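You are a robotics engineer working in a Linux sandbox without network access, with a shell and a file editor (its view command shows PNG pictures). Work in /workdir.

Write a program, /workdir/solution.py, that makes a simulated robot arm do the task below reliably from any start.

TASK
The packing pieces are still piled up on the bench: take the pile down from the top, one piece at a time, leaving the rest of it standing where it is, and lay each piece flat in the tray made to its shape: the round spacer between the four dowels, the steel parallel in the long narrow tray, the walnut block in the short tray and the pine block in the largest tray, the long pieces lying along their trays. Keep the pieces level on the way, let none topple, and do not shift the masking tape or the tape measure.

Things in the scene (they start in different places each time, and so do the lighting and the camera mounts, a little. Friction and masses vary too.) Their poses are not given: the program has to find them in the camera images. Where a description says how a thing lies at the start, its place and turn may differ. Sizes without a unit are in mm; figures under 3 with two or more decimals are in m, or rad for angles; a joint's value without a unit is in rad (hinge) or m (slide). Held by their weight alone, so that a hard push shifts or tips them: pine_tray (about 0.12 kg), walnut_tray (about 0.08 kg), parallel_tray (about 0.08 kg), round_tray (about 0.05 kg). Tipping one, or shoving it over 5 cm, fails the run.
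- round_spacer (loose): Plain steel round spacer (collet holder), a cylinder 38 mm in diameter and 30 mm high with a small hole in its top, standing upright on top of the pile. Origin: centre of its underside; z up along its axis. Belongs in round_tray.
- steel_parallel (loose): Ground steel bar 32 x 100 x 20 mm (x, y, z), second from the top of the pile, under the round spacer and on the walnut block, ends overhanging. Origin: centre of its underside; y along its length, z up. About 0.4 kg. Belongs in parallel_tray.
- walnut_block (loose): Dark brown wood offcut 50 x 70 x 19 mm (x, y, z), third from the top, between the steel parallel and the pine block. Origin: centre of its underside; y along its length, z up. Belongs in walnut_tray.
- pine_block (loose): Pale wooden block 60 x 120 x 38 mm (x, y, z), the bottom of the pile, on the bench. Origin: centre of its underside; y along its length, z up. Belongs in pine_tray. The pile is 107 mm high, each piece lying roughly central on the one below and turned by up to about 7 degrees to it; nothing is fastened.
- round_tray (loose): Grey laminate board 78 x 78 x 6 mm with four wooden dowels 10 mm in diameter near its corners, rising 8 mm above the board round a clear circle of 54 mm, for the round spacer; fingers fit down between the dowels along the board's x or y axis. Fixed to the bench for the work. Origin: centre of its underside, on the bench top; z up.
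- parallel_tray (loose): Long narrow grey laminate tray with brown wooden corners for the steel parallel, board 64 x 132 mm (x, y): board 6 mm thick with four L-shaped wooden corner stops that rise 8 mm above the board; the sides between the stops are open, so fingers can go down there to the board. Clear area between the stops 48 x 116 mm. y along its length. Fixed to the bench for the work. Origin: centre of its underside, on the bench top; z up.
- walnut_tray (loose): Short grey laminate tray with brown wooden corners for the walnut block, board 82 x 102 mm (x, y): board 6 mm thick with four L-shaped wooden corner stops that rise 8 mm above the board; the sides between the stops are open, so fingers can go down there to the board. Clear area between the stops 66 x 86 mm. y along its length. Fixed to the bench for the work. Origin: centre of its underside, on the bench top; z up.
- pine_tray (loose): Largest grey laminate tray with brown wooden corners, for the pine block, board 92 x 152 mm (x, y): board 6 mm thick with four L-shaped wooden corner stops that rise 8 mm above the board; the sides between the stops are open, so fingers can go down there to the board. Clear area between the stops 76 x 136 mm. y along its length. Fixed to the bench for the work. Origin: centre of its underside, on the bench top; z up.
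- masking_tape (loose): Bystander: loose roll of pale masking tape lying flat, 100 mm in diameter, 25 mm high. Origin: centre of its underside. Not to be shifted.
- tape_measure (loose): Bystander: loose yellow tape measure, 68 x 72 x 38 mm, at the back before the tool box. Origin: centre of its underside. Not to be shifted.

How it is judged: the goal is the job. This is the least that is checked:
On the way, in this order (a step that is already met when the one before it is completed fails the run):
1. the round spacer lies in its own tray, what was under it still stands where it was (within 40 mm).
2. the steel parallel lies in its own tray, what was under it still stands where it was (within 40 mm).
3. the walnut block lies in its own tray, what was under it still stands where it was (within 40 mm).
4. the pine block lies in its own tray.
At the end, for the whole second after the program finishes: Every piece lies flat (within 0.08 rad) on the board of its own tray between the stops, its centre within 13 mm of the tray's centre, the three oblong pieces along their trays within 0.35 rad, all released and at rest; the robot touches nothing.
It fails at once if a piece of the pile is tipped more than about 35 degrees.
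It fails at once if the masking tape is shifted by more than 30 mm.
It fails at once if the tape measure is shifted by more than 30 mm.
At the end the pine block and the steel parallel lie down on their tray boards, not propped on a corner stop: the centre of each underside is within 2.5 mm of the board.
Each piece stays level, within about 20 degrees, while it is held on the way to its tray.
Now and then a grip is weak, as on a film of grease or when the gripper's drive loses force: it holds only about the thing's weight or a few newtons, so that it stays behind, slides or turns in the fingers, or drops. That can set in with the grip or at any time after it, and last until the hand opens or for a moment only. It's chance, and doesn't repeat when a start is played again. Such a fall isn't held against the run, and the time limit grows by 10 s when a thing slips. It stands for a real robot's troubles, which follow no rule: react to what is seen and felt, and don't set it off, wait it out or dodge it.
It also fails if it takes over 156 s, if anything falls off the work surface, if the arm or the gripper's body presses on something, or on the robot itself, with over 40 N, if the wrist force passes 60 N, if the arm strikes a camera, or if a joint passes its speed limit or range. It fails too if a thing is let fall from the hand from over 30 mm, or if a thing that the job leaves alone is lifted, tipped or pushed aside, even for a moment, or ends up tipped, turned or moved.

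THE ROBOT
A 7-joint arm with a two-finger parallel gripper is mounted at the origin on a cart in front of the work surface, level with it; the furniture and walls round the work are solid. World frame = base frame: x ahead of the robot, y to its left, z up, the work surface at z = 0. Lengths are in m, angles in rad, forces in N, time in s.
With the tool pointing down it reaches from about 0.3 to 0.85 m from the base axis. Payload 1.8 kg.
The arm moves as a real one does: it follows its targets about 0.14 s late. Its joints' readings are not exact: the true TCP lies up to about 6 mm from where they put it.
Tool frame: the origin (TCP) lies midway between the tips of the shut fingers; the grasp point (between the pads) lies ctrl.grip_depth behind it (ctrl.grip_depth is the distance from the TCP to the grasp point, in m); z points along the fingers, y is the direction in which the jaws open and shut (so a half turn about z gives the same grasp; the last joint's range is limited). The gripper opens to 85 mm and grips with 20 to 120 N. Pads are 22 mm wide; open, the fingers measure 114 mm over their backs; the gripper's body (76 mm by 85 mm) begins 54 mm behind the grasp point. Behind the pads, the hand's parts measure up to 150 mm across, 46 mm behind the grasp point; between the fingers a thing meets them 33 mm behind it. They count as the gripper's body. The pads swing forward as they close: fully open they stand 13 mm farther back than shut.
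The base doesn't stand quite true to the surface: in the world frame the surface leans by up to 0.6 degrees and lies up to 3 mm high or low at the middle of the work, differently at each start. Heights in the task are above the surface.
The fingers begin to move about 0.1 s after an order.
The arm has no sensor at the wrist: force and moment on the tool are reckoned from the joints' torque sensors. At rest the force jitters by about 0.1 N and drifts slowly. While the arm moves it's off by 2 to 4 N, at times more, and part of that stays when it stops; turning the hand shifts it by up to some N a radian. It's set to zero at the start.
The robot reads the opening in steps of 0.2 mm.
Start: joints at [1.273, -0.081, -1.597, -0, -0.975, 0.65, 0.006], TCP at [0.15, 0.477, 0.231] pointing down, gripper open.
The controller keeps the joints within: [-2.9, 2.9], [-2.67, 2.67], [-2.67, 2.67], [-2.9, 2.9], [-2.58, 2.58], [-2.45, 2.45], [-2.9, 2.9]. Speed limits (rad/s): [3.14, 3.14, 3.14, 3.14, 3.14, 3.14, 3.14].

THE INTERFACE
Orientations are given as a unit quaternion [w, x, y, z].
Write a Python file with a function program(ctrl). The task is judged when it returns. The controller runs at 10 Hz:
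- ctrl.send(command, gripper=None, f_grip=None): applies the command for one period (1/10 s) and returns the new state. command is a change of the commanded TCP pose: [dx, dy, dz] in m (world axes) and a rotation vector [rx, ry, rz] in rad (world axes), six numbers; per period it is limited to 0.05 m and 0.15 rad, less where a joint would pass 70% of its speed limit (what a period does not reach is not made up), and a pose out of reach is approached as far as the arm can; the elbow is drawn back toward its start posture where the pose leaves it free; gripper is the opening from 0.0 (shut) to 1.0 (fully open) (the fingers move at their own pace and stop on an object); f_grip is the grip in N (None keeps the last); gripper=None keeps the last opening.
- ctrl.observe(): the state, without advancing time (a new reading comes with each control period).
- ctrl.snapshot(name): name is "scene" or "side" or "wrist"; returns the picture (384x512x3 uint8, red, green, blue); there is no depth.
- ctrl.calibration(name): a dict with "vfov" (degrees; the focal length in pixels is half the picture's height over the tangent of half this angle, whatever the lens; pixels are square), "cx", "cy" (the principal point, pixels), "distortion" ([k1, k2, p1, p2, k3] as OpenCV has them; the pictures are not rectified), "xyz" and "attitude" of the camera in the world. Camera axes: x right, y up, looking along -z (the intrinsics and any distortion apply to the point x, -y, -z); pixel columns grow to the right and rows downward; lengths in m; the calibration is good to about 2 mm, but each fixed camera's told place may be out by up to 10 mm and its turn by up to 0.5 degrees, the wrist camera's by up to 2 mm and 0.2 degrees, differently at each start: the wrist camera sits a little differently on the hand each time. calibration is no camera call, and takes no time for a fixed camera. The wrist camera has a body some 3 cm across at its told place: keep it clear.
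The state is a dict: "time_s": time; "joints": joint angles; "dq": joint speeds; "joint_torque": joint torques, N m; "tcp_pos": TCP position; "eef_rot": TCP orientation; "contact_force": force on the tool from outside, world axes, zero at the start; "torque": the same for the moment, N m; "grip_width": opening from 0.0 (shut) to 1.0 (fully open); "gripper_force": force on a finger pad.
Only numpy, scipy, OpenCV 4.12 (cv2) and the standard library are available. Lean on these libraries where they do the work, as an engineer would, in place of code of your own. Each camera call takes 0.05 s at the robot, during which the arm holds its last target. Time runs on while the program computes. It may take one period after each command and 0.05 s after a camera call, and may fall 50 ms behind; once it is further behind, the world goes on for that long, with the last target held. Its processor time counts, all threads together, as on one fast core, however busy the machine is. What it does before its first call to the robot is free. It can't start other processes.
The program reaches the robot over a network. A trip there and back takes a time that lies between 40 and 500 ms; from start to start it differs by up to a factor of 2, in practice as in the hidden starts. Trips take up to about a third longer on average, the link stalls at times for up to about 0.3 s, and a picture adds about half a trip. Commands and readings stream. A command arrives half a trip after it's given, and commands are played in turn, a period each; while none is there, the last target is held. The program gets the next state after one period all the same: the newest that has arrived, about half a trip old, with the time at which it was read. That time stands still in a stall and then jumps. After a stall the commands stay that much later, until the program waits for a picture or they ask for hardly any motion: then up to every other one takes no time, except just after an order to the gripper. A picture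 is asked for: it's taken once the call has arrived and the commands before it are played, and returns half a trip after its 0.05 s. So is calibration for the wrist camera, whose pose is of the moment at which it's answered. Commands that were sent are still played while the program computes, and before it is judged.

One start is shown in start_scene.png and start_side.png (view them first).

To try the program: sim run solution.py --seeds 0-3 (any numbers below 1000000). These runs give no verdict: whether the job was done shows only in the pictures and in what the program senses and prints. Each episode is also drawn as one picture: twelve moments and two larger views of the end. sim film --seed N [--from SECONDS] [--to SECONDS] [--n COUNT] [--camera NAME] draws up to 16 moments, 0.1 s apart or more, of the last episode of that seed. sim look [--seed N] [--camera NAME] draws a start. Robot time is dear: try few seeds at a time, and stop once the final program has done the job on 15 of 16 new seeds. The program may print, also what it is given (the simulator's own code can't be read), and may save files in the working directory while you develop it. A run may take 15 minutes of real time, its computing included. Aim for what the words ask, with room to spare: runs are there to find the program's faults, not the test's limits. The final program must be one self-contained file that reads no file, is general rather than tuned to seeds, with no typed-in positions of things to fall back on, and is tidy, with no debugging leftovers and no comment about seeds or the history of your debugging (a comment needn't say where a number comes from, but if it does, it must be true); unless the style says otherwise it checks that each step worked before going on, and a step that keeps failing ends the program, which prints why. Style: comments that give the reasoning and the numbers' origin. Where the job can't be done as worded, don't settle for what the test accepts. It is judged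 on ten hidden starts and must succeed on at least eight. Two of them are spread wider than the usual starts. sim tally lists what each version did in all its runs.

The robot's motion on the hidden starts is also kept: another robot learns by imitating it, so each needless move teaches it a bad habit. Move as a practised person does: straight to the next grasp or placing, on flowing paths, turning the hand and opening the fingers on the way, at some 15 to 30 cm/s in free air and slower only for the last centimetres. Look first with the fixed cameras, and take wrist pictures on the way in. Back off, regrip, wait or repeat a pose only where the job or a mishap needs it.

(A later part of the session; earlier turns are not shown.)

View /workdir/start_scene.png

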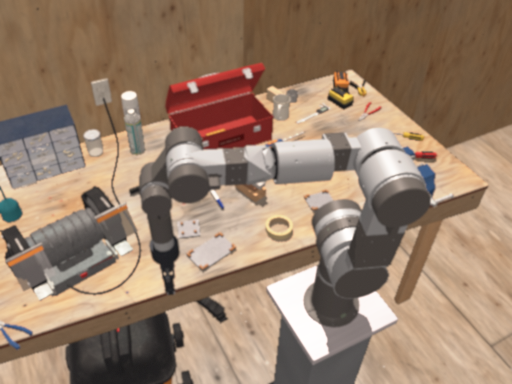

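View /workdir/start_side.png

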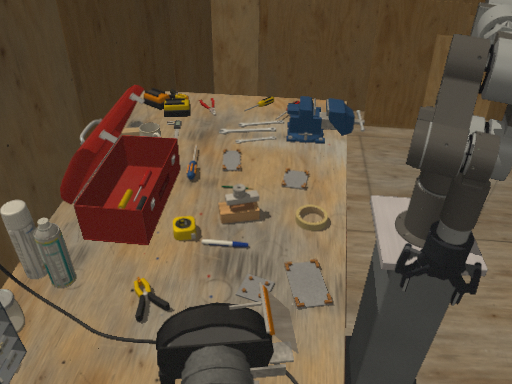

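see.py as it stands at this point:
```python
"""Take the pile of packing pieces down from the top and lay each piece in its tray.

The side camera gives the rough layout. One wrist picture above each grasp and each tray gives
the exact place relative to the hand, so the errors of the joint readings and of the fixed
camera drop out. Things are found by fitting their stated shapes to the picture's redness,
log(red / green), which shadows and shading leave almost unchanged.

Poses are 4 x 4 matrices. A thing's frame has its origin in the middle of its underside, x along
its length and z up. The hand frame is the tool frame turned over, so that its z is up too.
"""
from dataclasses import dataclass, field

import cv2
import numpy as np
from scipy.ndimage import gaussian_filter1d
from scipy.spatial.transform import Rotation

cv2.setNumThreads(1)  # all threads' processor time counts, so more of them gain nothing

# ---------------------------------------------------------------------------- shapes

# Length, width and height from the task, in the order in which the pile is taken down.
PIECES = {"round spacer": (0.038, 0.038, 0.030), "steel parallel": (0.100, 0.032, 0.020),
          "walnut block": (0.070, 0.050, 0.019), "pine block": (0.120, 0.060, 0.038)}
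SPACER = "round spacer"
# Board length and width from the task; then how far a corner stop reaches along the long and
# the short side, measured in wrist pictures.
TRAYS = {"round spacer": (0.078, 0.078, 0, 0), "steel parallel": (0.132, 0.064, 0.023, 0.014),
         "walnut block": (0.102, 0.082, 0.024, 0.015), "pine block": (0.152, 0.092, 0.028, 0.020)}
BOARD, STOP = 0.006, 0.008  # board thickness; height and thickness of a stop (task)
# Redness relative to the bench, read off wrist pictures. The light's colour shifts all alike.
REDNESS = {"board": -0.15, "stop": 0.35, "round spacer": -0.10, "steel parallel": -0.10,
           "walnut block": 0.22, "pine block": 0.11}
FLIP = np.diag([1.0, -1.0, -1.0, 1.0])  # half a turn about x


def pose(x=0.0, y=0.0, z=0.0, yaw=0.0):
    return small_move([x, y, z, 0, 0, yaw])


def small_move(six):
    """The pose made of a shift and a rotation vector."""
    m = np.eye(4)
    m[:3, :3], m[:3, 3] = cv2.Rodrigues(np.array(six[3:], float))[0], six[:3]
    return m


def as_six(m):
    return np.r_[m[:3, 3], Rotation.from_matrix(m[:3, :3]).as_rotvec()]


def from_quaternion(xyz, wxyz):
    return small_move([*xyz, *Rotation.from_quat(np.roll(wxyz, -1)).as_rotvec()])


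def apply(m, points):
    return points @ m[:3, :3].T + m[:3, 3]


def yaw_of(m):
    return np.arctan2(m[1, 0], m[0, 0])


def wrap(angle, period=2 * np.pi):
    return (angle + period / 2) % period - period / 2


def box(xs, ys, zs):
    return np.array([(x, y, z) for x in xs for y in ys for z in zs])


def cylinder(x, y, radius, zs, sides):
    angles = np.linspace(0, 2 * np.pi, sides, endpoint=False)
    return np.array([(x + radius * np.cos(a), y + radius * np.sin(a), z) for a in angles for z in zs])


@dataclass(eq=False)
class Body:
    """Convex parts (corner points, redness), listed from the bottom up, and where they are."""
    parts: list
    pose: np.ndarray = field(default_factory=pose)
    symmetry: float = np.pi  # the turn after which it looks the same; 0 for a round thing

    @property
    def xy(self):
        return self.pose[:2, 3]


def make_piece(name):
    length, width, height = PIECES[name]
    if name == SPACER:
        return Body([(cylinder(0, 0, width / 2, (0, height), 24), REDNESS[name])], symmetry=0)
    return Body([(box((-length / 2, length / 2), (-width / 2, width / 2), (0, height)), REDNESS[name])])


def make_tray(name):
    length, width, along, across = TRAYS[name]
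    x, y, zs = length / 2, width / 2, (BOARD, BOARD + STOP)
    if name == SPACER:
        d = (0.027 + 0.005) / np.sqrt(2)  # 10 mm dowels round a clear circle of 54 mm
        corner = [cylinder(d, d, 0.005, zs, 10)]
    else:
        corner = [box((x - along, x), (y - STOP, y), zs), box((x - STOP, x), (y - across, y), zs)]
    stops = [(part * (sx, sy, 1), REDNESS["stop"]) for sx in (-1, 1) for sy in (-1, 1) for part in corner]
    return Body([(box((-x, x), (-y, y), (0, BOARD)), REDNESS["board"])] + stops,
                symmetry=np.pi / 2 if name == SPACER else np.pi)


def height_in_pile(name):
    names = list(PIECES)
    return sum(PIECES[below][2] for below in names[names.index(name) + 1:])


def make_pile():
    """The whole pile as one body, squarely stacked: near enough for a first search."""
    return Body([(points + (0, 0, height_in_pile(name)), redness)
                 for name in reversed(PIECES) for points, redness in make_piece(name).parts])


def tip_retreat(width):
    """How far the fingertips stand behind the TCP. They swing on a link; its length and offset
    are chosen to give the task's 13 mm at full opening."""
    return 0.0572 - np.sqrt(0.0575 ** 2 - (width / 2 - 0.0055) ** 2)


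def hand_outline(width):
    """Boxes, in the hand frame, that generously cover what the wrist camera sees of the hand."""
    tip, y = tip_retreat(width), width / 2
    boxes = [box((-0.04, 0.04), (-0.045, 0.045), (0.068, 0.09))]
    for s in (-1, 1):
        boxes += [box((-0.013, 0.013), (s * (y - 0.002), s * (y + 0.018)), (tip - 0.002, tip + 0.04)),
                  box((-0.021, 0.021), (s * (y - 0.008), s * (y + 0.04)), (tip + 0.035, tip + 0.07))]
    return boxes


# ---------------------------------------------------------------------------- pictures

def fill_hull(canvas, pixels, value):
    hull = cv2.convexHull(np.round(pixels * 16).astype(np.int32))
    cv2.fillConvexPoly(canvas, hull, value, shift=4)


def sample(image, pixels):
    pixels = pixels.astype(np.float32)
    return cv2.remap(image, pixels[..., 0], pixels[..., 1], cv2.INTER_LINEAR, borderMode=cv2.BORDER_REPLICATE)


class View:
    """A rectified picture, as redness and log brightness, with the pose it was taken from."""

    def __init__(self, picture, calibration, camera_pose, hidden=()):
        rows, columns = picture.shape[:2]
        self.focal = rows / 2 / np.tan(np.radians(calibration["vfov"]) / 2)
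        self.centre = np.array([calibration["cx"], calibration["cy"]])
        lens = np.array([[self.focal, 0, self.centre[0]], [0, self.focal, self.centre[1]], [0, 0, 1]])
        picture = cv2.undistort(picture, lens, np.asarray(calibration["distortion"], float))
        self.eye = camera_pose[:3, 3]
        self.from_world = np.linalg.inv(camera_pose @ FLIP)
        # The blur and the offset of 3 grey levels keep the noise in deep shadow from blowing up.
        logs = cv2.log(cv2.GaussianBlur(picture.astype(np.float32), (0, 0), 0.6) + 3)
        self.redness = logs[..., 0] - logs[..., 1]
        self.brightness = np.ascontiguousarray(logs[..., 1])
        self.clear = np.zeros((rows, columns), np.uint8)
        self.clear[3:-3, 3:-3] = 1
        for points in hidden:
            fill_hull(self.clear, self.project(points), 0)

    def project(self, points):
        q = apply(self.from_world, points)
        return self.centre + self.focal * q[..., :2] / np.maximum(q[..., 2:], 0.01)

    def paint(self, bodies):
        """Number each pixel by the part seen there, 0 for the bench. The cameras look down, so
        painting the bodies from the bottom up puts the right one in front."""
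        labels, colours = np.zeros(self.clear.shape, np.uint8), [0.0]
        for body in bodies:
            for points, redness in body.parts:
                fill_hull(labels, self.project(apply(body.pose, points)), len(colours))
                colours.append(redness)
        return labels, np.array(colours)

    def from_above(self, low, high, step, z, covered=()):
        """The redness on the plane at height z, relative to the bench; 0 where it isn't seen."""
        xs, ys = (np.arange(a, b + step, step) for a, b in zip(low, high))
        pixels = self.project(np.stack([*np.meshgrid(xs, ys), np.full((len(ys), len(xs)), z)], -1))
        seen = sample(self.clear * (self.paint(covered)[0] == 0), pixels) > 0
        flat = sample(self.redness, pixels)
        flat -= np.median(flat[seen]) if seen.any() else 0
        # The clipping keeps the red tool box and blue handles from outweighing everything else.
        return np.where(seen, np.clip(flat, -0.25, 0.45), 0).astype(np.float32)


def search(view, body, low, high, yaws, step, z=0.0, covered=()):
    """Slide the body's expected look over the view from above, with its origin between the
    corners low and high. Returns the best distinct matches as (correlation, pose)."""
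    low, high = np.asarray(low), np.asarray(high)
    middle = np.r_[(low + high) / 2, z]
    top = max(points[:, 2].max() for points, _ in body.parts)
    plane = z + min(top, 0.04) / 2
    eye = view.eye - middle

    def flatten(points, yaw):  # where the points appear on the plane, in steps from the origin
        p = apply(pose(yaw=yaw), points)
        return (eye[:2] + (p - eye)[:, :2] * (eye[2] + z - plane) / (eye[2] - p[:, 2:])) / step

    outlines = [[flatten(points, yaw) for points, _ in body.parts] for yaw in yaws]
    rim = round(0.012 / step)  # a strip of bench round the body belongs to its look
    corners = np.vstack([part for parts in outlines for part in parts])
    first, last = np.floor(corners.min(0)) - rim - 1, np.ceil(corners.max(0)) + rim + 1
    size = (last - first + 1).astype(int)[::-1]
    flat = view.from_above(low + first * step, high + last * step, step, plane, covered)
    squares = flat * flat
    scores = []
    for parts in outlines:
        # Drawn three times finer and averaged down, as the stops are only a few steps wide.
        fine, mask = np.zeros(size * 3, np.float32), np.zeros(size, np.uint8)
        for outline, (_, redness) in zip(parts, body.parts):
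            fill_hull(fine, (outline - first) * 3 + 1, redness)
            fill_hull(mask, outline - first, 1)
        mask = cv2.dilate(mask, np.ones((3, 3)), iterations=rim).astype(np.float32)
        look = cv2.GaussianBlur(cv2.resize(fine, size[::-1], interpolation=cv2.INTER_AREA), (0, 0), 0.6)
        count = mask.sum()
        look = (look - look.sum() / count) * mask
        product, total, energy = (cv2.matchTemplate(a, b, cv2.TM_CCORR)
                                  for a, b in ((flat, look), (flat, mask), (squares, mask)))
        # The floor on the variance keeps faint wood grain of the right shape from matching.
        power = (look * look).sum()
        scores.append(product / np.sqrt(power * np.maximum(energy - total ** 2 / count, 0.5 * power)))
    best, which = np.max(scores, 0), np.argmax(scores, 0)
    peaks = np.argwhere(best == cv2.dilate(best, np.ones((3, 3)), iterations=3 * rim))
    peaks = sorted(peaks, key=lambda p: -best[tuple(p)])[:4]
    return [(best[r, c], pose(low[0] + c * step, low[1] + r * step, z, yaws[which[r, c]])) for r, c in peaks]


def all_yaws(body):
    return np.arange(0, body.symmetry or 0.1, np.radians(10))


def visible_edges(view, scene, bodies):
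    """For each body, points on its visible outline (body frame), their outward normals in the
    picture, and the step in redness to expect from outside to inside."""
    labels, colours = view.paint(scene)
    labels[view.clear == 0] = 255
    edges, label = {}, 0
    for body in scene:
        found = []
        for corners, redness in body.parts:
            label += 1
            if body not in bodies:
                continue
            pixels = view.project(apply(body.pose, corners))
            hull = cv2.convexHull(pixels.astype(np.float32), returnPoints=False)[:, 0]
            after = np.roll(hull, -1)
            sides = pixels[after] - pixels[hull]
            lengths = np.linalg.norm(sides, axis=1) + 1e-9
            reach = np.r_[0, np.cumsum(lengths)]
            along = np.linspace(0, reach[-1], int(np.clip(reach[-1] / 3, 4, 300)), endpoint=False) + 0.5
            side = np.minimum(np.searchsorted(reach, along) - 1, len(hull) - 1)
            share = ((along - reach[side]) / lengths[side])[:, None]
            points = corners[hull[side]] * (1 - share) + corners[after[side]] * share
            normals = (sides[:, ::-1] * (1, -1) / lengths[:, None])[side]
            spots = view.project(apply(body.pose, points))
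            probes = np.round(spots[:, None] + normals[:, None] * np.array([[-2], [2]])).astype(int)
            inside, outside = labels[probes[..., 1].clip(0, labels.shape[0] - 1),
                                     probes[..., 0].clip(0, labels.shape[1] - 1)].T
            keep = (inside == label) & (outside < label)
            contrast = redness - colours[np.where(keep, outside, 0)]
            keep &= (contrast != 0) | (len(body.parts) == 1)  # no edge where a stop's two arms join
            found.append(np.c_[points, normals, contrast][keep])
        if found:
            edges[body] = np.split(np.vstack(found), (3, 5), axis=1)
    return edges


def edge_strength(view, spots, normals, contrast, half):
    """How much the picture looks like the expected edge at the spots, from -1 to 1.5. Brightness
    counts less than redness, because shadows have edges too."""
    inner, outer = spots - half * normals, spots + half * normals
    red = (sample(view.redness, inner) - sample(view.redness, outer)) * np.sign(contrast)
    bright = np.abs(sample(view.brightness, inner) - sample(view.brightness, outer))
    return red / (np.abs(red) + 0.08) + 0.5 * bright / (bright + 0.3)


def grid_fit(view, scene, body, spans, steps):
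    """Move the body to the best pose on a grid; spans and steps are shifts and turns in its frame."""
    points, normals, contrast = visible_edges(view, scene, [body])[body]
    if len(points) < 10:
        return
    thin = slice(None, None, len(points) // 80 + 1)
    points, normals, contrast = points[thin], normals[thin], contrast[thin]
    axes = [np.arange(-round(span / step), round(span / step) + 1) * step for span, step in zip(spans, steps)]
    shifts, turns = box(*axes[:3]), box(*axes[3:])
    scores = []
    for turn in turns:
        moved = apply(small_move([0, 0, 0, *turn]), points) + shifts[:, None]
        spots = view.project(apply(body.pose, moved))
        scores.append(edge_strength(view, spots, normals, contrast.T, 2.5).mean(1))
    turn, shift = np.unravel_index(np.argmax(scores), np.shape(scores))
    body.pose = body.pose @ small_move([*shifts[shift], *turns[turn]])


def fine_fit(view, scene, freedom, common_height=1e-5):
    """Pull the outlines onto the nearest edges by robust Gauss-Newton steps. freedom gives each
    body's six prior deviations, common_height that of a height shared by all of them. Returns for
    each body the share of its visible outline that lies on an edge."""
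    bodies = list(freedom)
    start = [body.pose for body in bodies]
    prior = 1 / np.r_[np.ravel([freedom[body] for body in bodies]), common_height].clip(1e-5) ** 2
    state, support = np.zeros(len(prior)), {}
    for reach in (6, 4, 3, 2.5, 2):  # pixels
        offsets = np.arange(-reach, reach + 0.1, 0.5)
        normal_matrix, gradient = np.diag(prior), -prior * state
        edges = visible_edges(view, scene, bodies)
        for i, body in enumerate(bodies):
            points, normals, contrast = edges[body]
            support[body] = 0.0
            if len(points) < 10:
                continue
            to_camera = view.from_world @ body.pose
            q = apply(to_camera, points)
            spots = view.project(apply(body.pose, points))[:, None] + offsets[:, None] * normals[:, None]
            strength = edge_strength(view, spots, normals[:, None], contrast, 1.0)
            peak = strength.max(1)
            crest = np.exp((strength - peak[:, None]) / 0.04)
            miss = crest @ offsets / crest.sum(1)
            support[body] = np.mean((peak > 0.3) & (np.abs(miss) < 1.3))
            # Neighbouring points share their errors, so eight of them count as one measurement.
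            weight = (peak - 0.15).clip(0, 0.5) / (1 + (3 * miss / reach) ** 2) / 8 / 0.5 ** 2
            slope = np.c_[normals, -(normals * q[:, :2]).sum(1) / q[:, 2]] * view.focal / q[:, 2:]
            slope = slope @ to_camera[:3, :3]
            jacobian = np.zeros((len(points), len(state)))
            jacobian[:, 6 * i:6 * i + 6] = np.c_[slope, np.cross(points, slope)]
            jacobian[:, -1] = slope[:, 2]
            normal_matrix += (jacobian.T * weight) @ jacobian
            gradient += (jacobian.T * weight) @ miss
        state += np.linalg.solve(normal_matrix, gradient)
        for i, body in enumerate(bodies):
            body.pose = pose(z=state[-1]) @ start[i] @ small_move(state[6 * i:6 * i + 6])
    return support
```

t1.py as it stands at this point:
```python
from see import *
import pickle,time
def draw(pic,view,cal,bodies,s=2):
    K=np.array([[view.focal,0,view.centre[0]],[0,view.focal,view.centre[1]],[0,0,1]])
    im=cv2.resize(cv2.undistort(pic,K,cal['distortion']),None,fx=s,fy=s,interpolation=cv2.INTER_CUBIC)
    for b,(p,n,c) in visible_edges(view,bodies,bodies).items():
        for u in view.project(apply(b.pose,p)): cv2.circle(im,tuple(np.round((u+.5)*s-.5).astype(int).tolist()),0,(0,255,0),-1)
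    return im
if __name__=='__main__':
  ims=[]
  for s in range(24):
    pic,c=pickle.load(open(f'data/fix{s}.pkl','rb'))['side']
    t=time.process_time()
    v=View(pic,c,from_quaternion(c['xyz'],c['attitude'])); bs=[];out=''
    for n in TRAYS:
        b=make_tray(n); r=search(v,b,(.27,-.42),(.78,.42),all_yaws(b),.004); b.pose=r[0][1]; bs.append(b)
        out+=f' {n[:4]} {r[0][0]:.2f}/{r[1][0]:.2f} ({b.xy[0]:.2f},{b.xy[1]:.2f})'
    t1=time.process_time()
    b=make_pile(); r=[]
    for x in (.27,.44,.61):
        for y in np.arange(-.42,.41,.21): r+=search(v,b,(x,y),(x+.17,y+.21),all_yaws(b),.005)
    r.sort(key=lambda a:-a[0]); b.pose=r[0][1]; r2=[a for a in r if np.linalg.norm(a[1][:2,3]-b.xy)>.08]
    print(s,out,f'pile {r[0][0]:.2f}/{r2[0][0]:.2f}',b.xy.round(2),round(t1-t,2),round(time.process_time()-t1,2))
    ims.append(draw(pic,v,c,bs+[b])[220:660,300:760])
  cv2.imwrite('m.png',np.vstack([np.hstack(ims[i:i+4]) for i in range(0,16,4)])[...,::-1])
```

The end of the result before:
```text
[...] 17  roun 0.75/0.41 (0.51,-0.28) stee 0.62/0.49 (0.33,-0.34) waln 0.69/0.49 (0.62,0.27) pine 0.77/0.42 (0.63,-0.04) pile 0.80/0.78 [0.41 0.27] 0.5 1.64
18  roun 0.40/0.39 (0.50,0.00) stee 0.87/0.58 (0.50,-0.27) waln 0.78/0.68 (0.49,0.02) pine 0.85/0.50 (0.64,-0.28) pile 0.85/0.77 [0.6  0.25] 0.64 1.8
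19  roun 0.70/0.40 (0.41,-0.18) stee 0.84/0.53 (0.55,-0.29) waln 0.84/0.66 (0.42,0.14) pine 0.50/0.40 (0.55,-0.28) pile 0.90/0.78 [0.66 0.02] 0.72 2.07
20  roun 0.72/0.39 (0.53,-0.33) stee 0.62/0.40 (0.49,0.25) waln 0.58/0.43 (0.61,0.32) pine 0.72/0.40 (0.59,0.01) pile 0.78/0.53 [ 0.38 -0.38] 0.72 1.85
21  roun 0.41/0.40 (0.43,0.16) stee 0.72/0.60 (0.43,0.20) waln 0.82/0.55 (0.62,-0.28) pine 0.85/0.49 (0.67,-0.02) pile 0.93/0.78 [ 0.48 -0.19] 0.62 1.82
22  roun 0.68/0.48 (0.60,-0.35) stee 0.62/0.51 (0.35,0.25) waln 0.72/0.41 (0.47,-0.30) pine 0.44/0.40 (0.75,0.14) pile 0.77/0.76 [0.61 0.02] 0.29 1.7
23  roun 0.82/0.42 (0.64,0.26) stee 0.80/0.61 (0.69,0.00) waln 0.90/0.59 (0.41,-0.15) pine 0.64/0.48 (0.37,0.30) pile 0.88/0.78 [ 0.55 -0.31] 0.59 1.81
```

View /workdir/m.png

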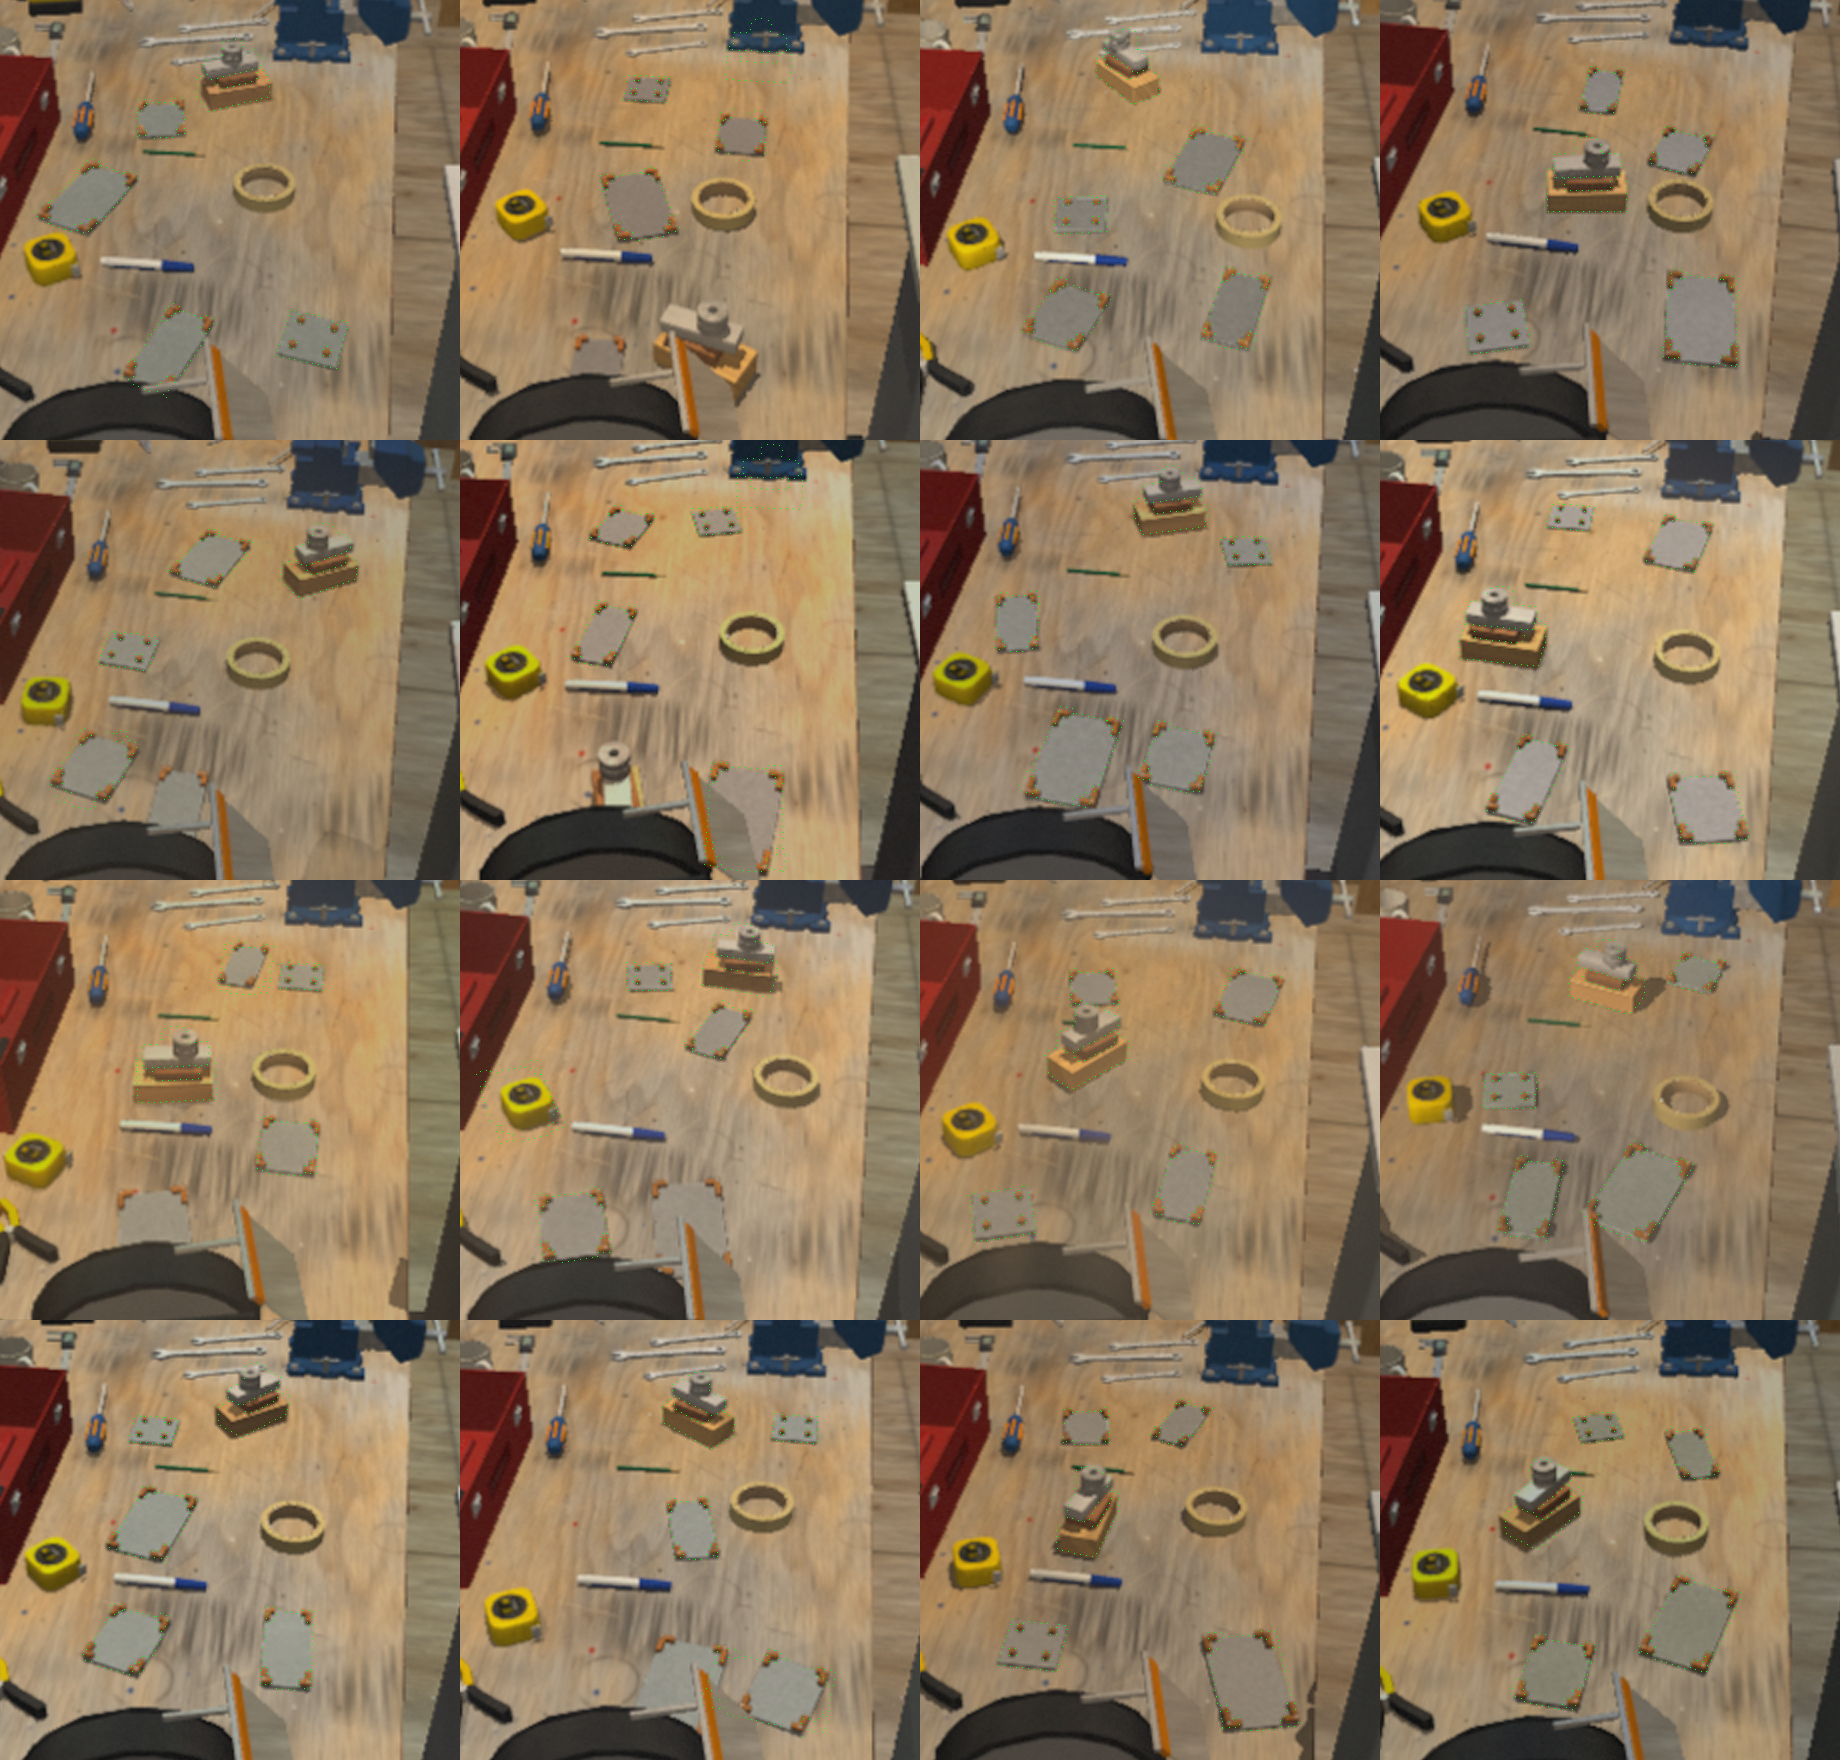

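```bash
cd /workdir; python3 - <<'E'
s=open('see.py').read()
s=s.replace("from scipy.ndimage","from scipy import fft\nfrom scipy.ndimage")
s=s.replace("""    squares = flat * flat
""","""    shape = [fft.next_fast_len(n, real=True) for n in flat.shape]
    values, squares = fft.rfft2([flat, flat * flat], shape)
    rows, columns = flat.shape - size + 1
""")
s=s.replace("""        product, total, energy = (cv2.matchTemplate(a, b, cv2.TM_CCORR)
                                  for a, b in ((flat, look), (flat, mask), (squares, mask)))
""","""        of_look, of_mask = fft.rfft2([look, mask], shape).conj()
        product, total, energy = (fft.irfft2(spectrum, shape)[:rows, :columns] for spectrum
                                  in (values * of_look, values * of_mask, squares * of_mask))
""")
s=s.replace("""        # The clipping keeps the red tool box and blue handles from outweighing everything else.
        return np.where(seen, np.clip(flat, -0.25, 0.45), 0).astype(np.float32)
""","""        # Anything far redder or bluer than the things sought (tool box, vice) is left out too.
        foreign = cv2.dilate(np.uint8(seen & ((flat < -0.35) | (flat > 0.75))), np.ones((3, 3))) > 0
        return np.where(seen & ~foreign, np.clip(flat, -0.25, 0.45), 0).astype(np.float32)
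""")
s=s.replace("""        pixels = self.project(np.stack([*np.meshgrid(xs, ys), np.full((len(ys), len(xs)), z)], -1))
""","""        pixels = self.project(np.dstack([*np.meshgrid(xs, ys), np.full((len(ys), len(xs)), z)]))
""")
open('see.py','w').write(s)
E
sed -i 's/for x in (.27,.44,.61)/for x in (.27,.525)/; s/np.arange(-.42,.41,.21)/np.arange(-.42,.41,.28)/; s/(x+.17,y+.21),all_yaws(b),.005/(x+.255,y+.28),all_yaws(b),.006/' t1.py; python3 t1.py
cat > t2.py <<'E'
from see import *
from t1 import draw
import pickle,time,glob
ims=[]
for f in sorted(glob.glob('data/s*')):
  d=pickle.load(open(f,'rb'))
  for pic,c,st in d['w']:
    hand=from_quaternion(st['tcp_pos'],st['eef_rot'])@FLIP
    t=time.process_time()
    v=View(pic,c,from_quaternion(c['xyz'],c['attitude']),[apply(hand,b) for b in hand_outline(.085)]); bs=[]
    print('view',round(time.process_time()-t,3))
    for n in TRAYS:
        b=make_tray(n); r=search(v,b,(.27,-.42),(.78,.42),all_yaws(b),.004); b.pose=r[0][1]
        if r[0][0]>.55:
            t=time.process_time()
            grid_fit(v,[b],b,(.008,.008,0,0,0,.1),(.002,.002,1,1,1,.035)); t1=time.process_time()
            su=fine_fit(v,[b],{b:(.01,.01,.005,0,0,.1)}); bs.append(b)
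            print('  ',n,round(r[0][0],2),(b.pose[:3,3]*1e3).round(1),round(np.degrees(yaw_of(b.pose)),1),round(su[b],2),round(t1-t,3),round(time.process_time()-t1,3))
    b=make_pile(); r=[]
    for x in np.arange(.27,.7,.13):
        for y in np.arange(-.42,.41,.14): r+=search(v,b,(x,y),(x+.13,y+.14),all_yaws(b),.006)
    r.sort(key=lambda a:-a[0]); print('  pile',r[0][0])
    if r[0][0]>.7:
        ps={}
        for n in reversed(PIECES):
            ps[n]=make_piece(n); ps[n].pose=r[0][1]@pose(z=height_in_pile(n))
        sc=list(ps.values()); t=time.process_time()
        for n in ['steel parallel','pine block','walnut block','round spacer']:
            grid_fit(v,sc,ps[n],(.02,.012,0,0,0,.25*(n!=SPACER)),(.002,.002,1,1,1,.05))
        t1=time.process_time()
        su=fine_fit(v,sc,{b:(.01,.01,0,0,0,.1*(n!=SPACER)) for n,b in ps.items()},.005)
        for n,b in ps.items(): print('    ',n,(b.pose[:3,3]*1e3).round(1),round(np.degrees(yaw_of(b.pose)),1),round(su[b],2),round(t1-t,3),round(time.process_time()-t1,3))
        bs+=sc
    o=draw(pic,v,c,bs); o[cv2.resize(v.clear,None,fx=2,fy=2)==0,2]+=60; ims.append(o)
cv2.imwrite('m.png',np.vstack([np.hstack([ims[0],ims[3]]),np.hstack([ims[8],ims[9]])])[...,::-1])
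E
python3 t2.py
```

View /workdir/m.png

```text
0  roun 0.77/0.39 (0.36,0.26) stee 0.73/0.60 (0.54,0.30) waln 0.87/0.58 (0.63,-0.22) pine 0.90/0.54 (0.71,0.01) pile 0.90/0.71 [ 0.52 -0.32] 0.21 0.08
1  roun 0.77/0.41 (0.59,-0.32) stee 0.53/0.39 (0.41,-0.19) waln 0.78/0.44 (0.41,-0.19) pine 0.75/0.41 (0.57,0.02) pile 0.70/0.55 [0.44 0.32] 0.2 0.07
2  roun 0.73/0.37 (0.63,0.06) stee 0.68/0.50 (0.39,0.23) waln 0.75/0.53 (0.61,0.26) pine 0.80/0.34 (0.44,-0.09) pile 0.90/0.69 [ 0.59 -0.32] 0.17 0.07
3  roun 0.66/0.40 (0.62,0.30) stee 0.82/0.56 (0.56,-0.29) waln 0.75/0.62 (0.40,-0.13) pine 0.69/0.49 (0.35,0.24) pile 0.87/0.63 [0.54 0.02] 0.19 0.1
4  roun 0.75/0.42 (0.67,0.02) stee 0.58/0.55 (0.66,0.28) waln 0.81/0.54 (0.66,0.27) pine 0.84/0.44 (0.57,-0.26) pile 0.87/0.62 [ 0.38 -0.23] 0.21 0.1
5  roun 0.58/0.47 (0.47,-0.31) stee 0.70/0.54 (0.63,0.02) waln 0.75/0.51 (0.64,-0.27) pine 0.54/0.44 (0.41,0.36) pile 0.57/0.56 [ 0.56 -0.34] 0.23 0.09
6  roun 0.74/0.39 (0.35,-0.24) stee 0.81/0.49 (0.71,0.01) waln 0.75/0.62 (0.43,0.26) pine 0.69/0.47 (0.57,0.28) pile 0.88/0.61 [ 0.5  -0.32] 0.21 0.09
7  roun 0.63/0.40 (0.62,-0.36) stee 0.66/0.46 (0.57,0.28) waln 0.61/0.39 (0.34,0.30) pine 0.64/0.44 (0.41,-0.30) pile 0.92/0.74 [0.66 0.03] 0.28 0.1
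8  roun 0.74/0.41 (0.41,-0.31) stee 0.76/0.50 (0.51,-0.34) waln 0.65/0.58 (0.42,0.14) pine 0.46/0.45 (0.51,-0.32) pile 0.83/0.62 [0.59 0.03] 0.36 0.1
9  roun 0.67/0.38 (0.62,-0.23) stee 0.63/0.40 (0.48,-0.10) waln 0.60/0.45 (0.63,0.34) pine 0.39/0.35 (0.75,0.13) pile 0.86/0.61 [ 0.47 -0.25] 0.37 0.12
10  roun 0.60/0.40 (0.65,0.32) stee 0.59/0.51 (0.42,0.23) waln 0.71/0.46 (0.62,-0.23) pine 0.72/0.41 (0.34,-0.25) pile 0.86/0.77 [ 0.59 -0.02] 0.66 0.13
11  roun 0.78/0.41 (0.66,0.04) stee 0.71/0.55 (0.59,0.26) waln 0.79/0.45 (0.39,-0.34) pine 0.73/0.45 (0.45,0.23) pile 0.93/0.61 [ 0.55 -0.24] 0.35 0.12
12  roun 0.74/0.41 (0.69,-0.26) stee 0.81/0.56 (0.41,0.24) waln 0.82/0.54 (0.63,0.26) pine 0.85/0.46 (0.64,0.01) pile 0.93/0.58 [ 0.52 -0.32] 0.35 0.12
13  roun 0.78/0.39 (0.35,-0.30) stee 0.83/0.50 (0.51,0.00) waln 0.79/0.52 (0.37,0.31) pine 0.50/0.42 (0.39,0.31) pile 0.93/0.63 [ 0.53 -0.28] 0.69 0.1
14  roun 0.60/0.40 (0.64,0.28) stee 0.69/0.54 (0.49,-0.31) waln 0.78/0.50 (0.66,-0.27) pine 0.59/0.44 (0.35,0.30) pile 0.88/0.60 [0.61 0.02] 0.44 0.1
15  roun 0.73/0.43 (0.55,-0.27) stee 0.79/0.50 (0.38,-0.20) waln 0.76/0.64 (0.56,0.30) pine 0.83/0.48 (0.38,0.20) pile 0.88/0.60 [ 0.62 -0.01] 0.38 0.1
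16  roun 0.74/0.45 (0.61,-0.27) stee 0.85/0.56 (0.33,-0.34) waln 0.88/0.61 (0.45,0.17) pine 0.81/0.48 (0.61,0.27) pile 0.89/0.73 [ 0.55 -0.04] 0.44 0.11
17  roun 0.75/0.41 (0.51,-0.28) stee 0.62/0.49 (0.33,-0.34) waln 0.69/0.49 (0.62,0.27) pine 0.77/0.42 (0.63,-0.04) pile 0.77/0.73 [0.4  0.27] 0.34 0.13
18  roun 0.40/0.39 (0.50,0.00) stee 0.87/0.58 (0.50,-0.27) waln 0.78/0.68 (0.49,0.02) pine 0.85/0.50 (0.64,-0.28) pile 0.88/0.66 [0.6  0.25] 0.52 0.1
19  roun 0.70/0.40 (0.41,-0.18) stee 0.84/0.53 (0.55,-0.29) waln 0.84/0.66 (0.42,0.14) pine 0.50/0.40 (0.55,-0.28) pile 0.89/0.62 [0.66 0.02] 0.43 0.11
20  roun 0.72/0.39 (0.53,-0.33) stee 0.62/0.40 (0.49,0.25) waln 0.58/0.43 (0.61,0.32) pine 0.72/0.35 (0.59,0.01) pile 0.91/0.55 [ 0.38 -0.38] 0.41 0.1
21  roun 0.41/0.40 (0.43,0.16) stee 0.72/0.60 (0.43,0.20) waln 0.82/0.55 (0.62,-0.28) pine 0.85/0.49 (0.67,-0.02) pile 0.90/0.65 [ 0.49 -0.19] 0.43 0.11
22  roun 0.68/0.48 (0.60,-0.35) stee 0.62/0.51 (0.35,0.25) waln 0.72/0.41 (0.47,-0.30) pine 0.44/0.40 (0.75,0.14) pile 0.76/0.75 [0.6  0.03] 0.49 0.11
23  roun 0.82/0.42 (0.64,0.26) stee 0.80/0.61 (0.69,0.00) waln 0.90/0.59 (0.41,-0.15) pine 0.64/0.48 (0.37,0.30) pile 0.83/0.72 [ 0.54 -0.31] 0.46 0.1
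view 0.012
   pine block 0.55 [565.1  14.8  -1.5] 108.0 0.82 0.014 0.02
  pile 0.5394015
view 0.006
   steel parallel 0.56 [ 407.3 -182.9    2.7] 86.3 0.22 0.012 0.021
   walnut block 0.81 [ 407.8 -184.6   -1.8] 86.2 0.88 0.01 0.022
   pine block 0.66 [564.1  17.   -3.6] 108.0 0.94 0.013 0.03
  pile 0.5119854
view 0.007
   round spacer 0.64 [ 588.  -314.1   -4.6] -1.7 0.99 0.009 0.016
   walnut block 0.66 [ 407.9 -180.1   -2. ] 86.3 0.96 0.009 0.02
   pine block 0.69 [564.   20.5  -3.6] 107.8 0.9 0.014 0.028
  pile 0.5260371
view 0.006
   round spacer 0.71 [ 587.5 -312.4   -5.7] -1.4 1.0 0.009 0.018
   walnut block 0.75 [ 406.2 -179.1   -1.2] 86.5 0.85 0.013 0.032
  pile 0.46840605
view 0.005
  pile 0.47755
view 0.006
   pine block 0.66 [566.6  15.4  -1.7] 107.9 0.99 0.012 0.023
  pile 0.31340924
view 0.008
   round spacer 0.74 [355.5 253.1  -1.7] 77.1 1.0 0.013 0.016
   steel parallel 0.84 [542.  289.4  -1.5] 70.2 0.95 0.01 0.026
  pile 0.29543963
view 0.01
   round spacer 0.77 [352.2 255.8  -2.1] 76.6 1.0 0.013 0.02
   steel parallel 0.64 [538.5 290.1  -2. ] 70.1 0.92 0.012 0.026
  pile 0.50619584
view 0.007
   steel parallel 0.59 [ 6.229e+02 -2.257e+02  2.000e-01] 97.2 0.26 0.012 0.022
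   walnut block 0.78 [ 633.  -238.2   -4.1] 99.2 0.93 0.013 0.021
  pile 0.80273193
     pine block [ 506.6 -332.9   -4.2] 23.1 1.0 0.07 0.018
     walnut block [ 509.8 -333.1   33.8] 21.7 0.91 0.07 0.018
     steel parallel [ 518.4 -332.8   52.8] 23.5 1.0 0.07 0.018
     round spacer [ 515.3 -335.8   72.8] 20.0 0.44 0.07 0.019
view 0.006
   steel parallel 0.59 [ 633.3 -235.1    4.2] 99.1 0.19 0.01 0.02
   walnut block 0.84 [ 633.7 -235.8   -4.8] 99.5 0.94 0.01 0.02
  pile 0.49374887
view 0.006
   walnut block 0.59 [ 630.1 -237.5   -1.8] 99.3 0.86 0.013 0.027
  pile 0.50240743
view 0.006
  pile 0.5319002
```

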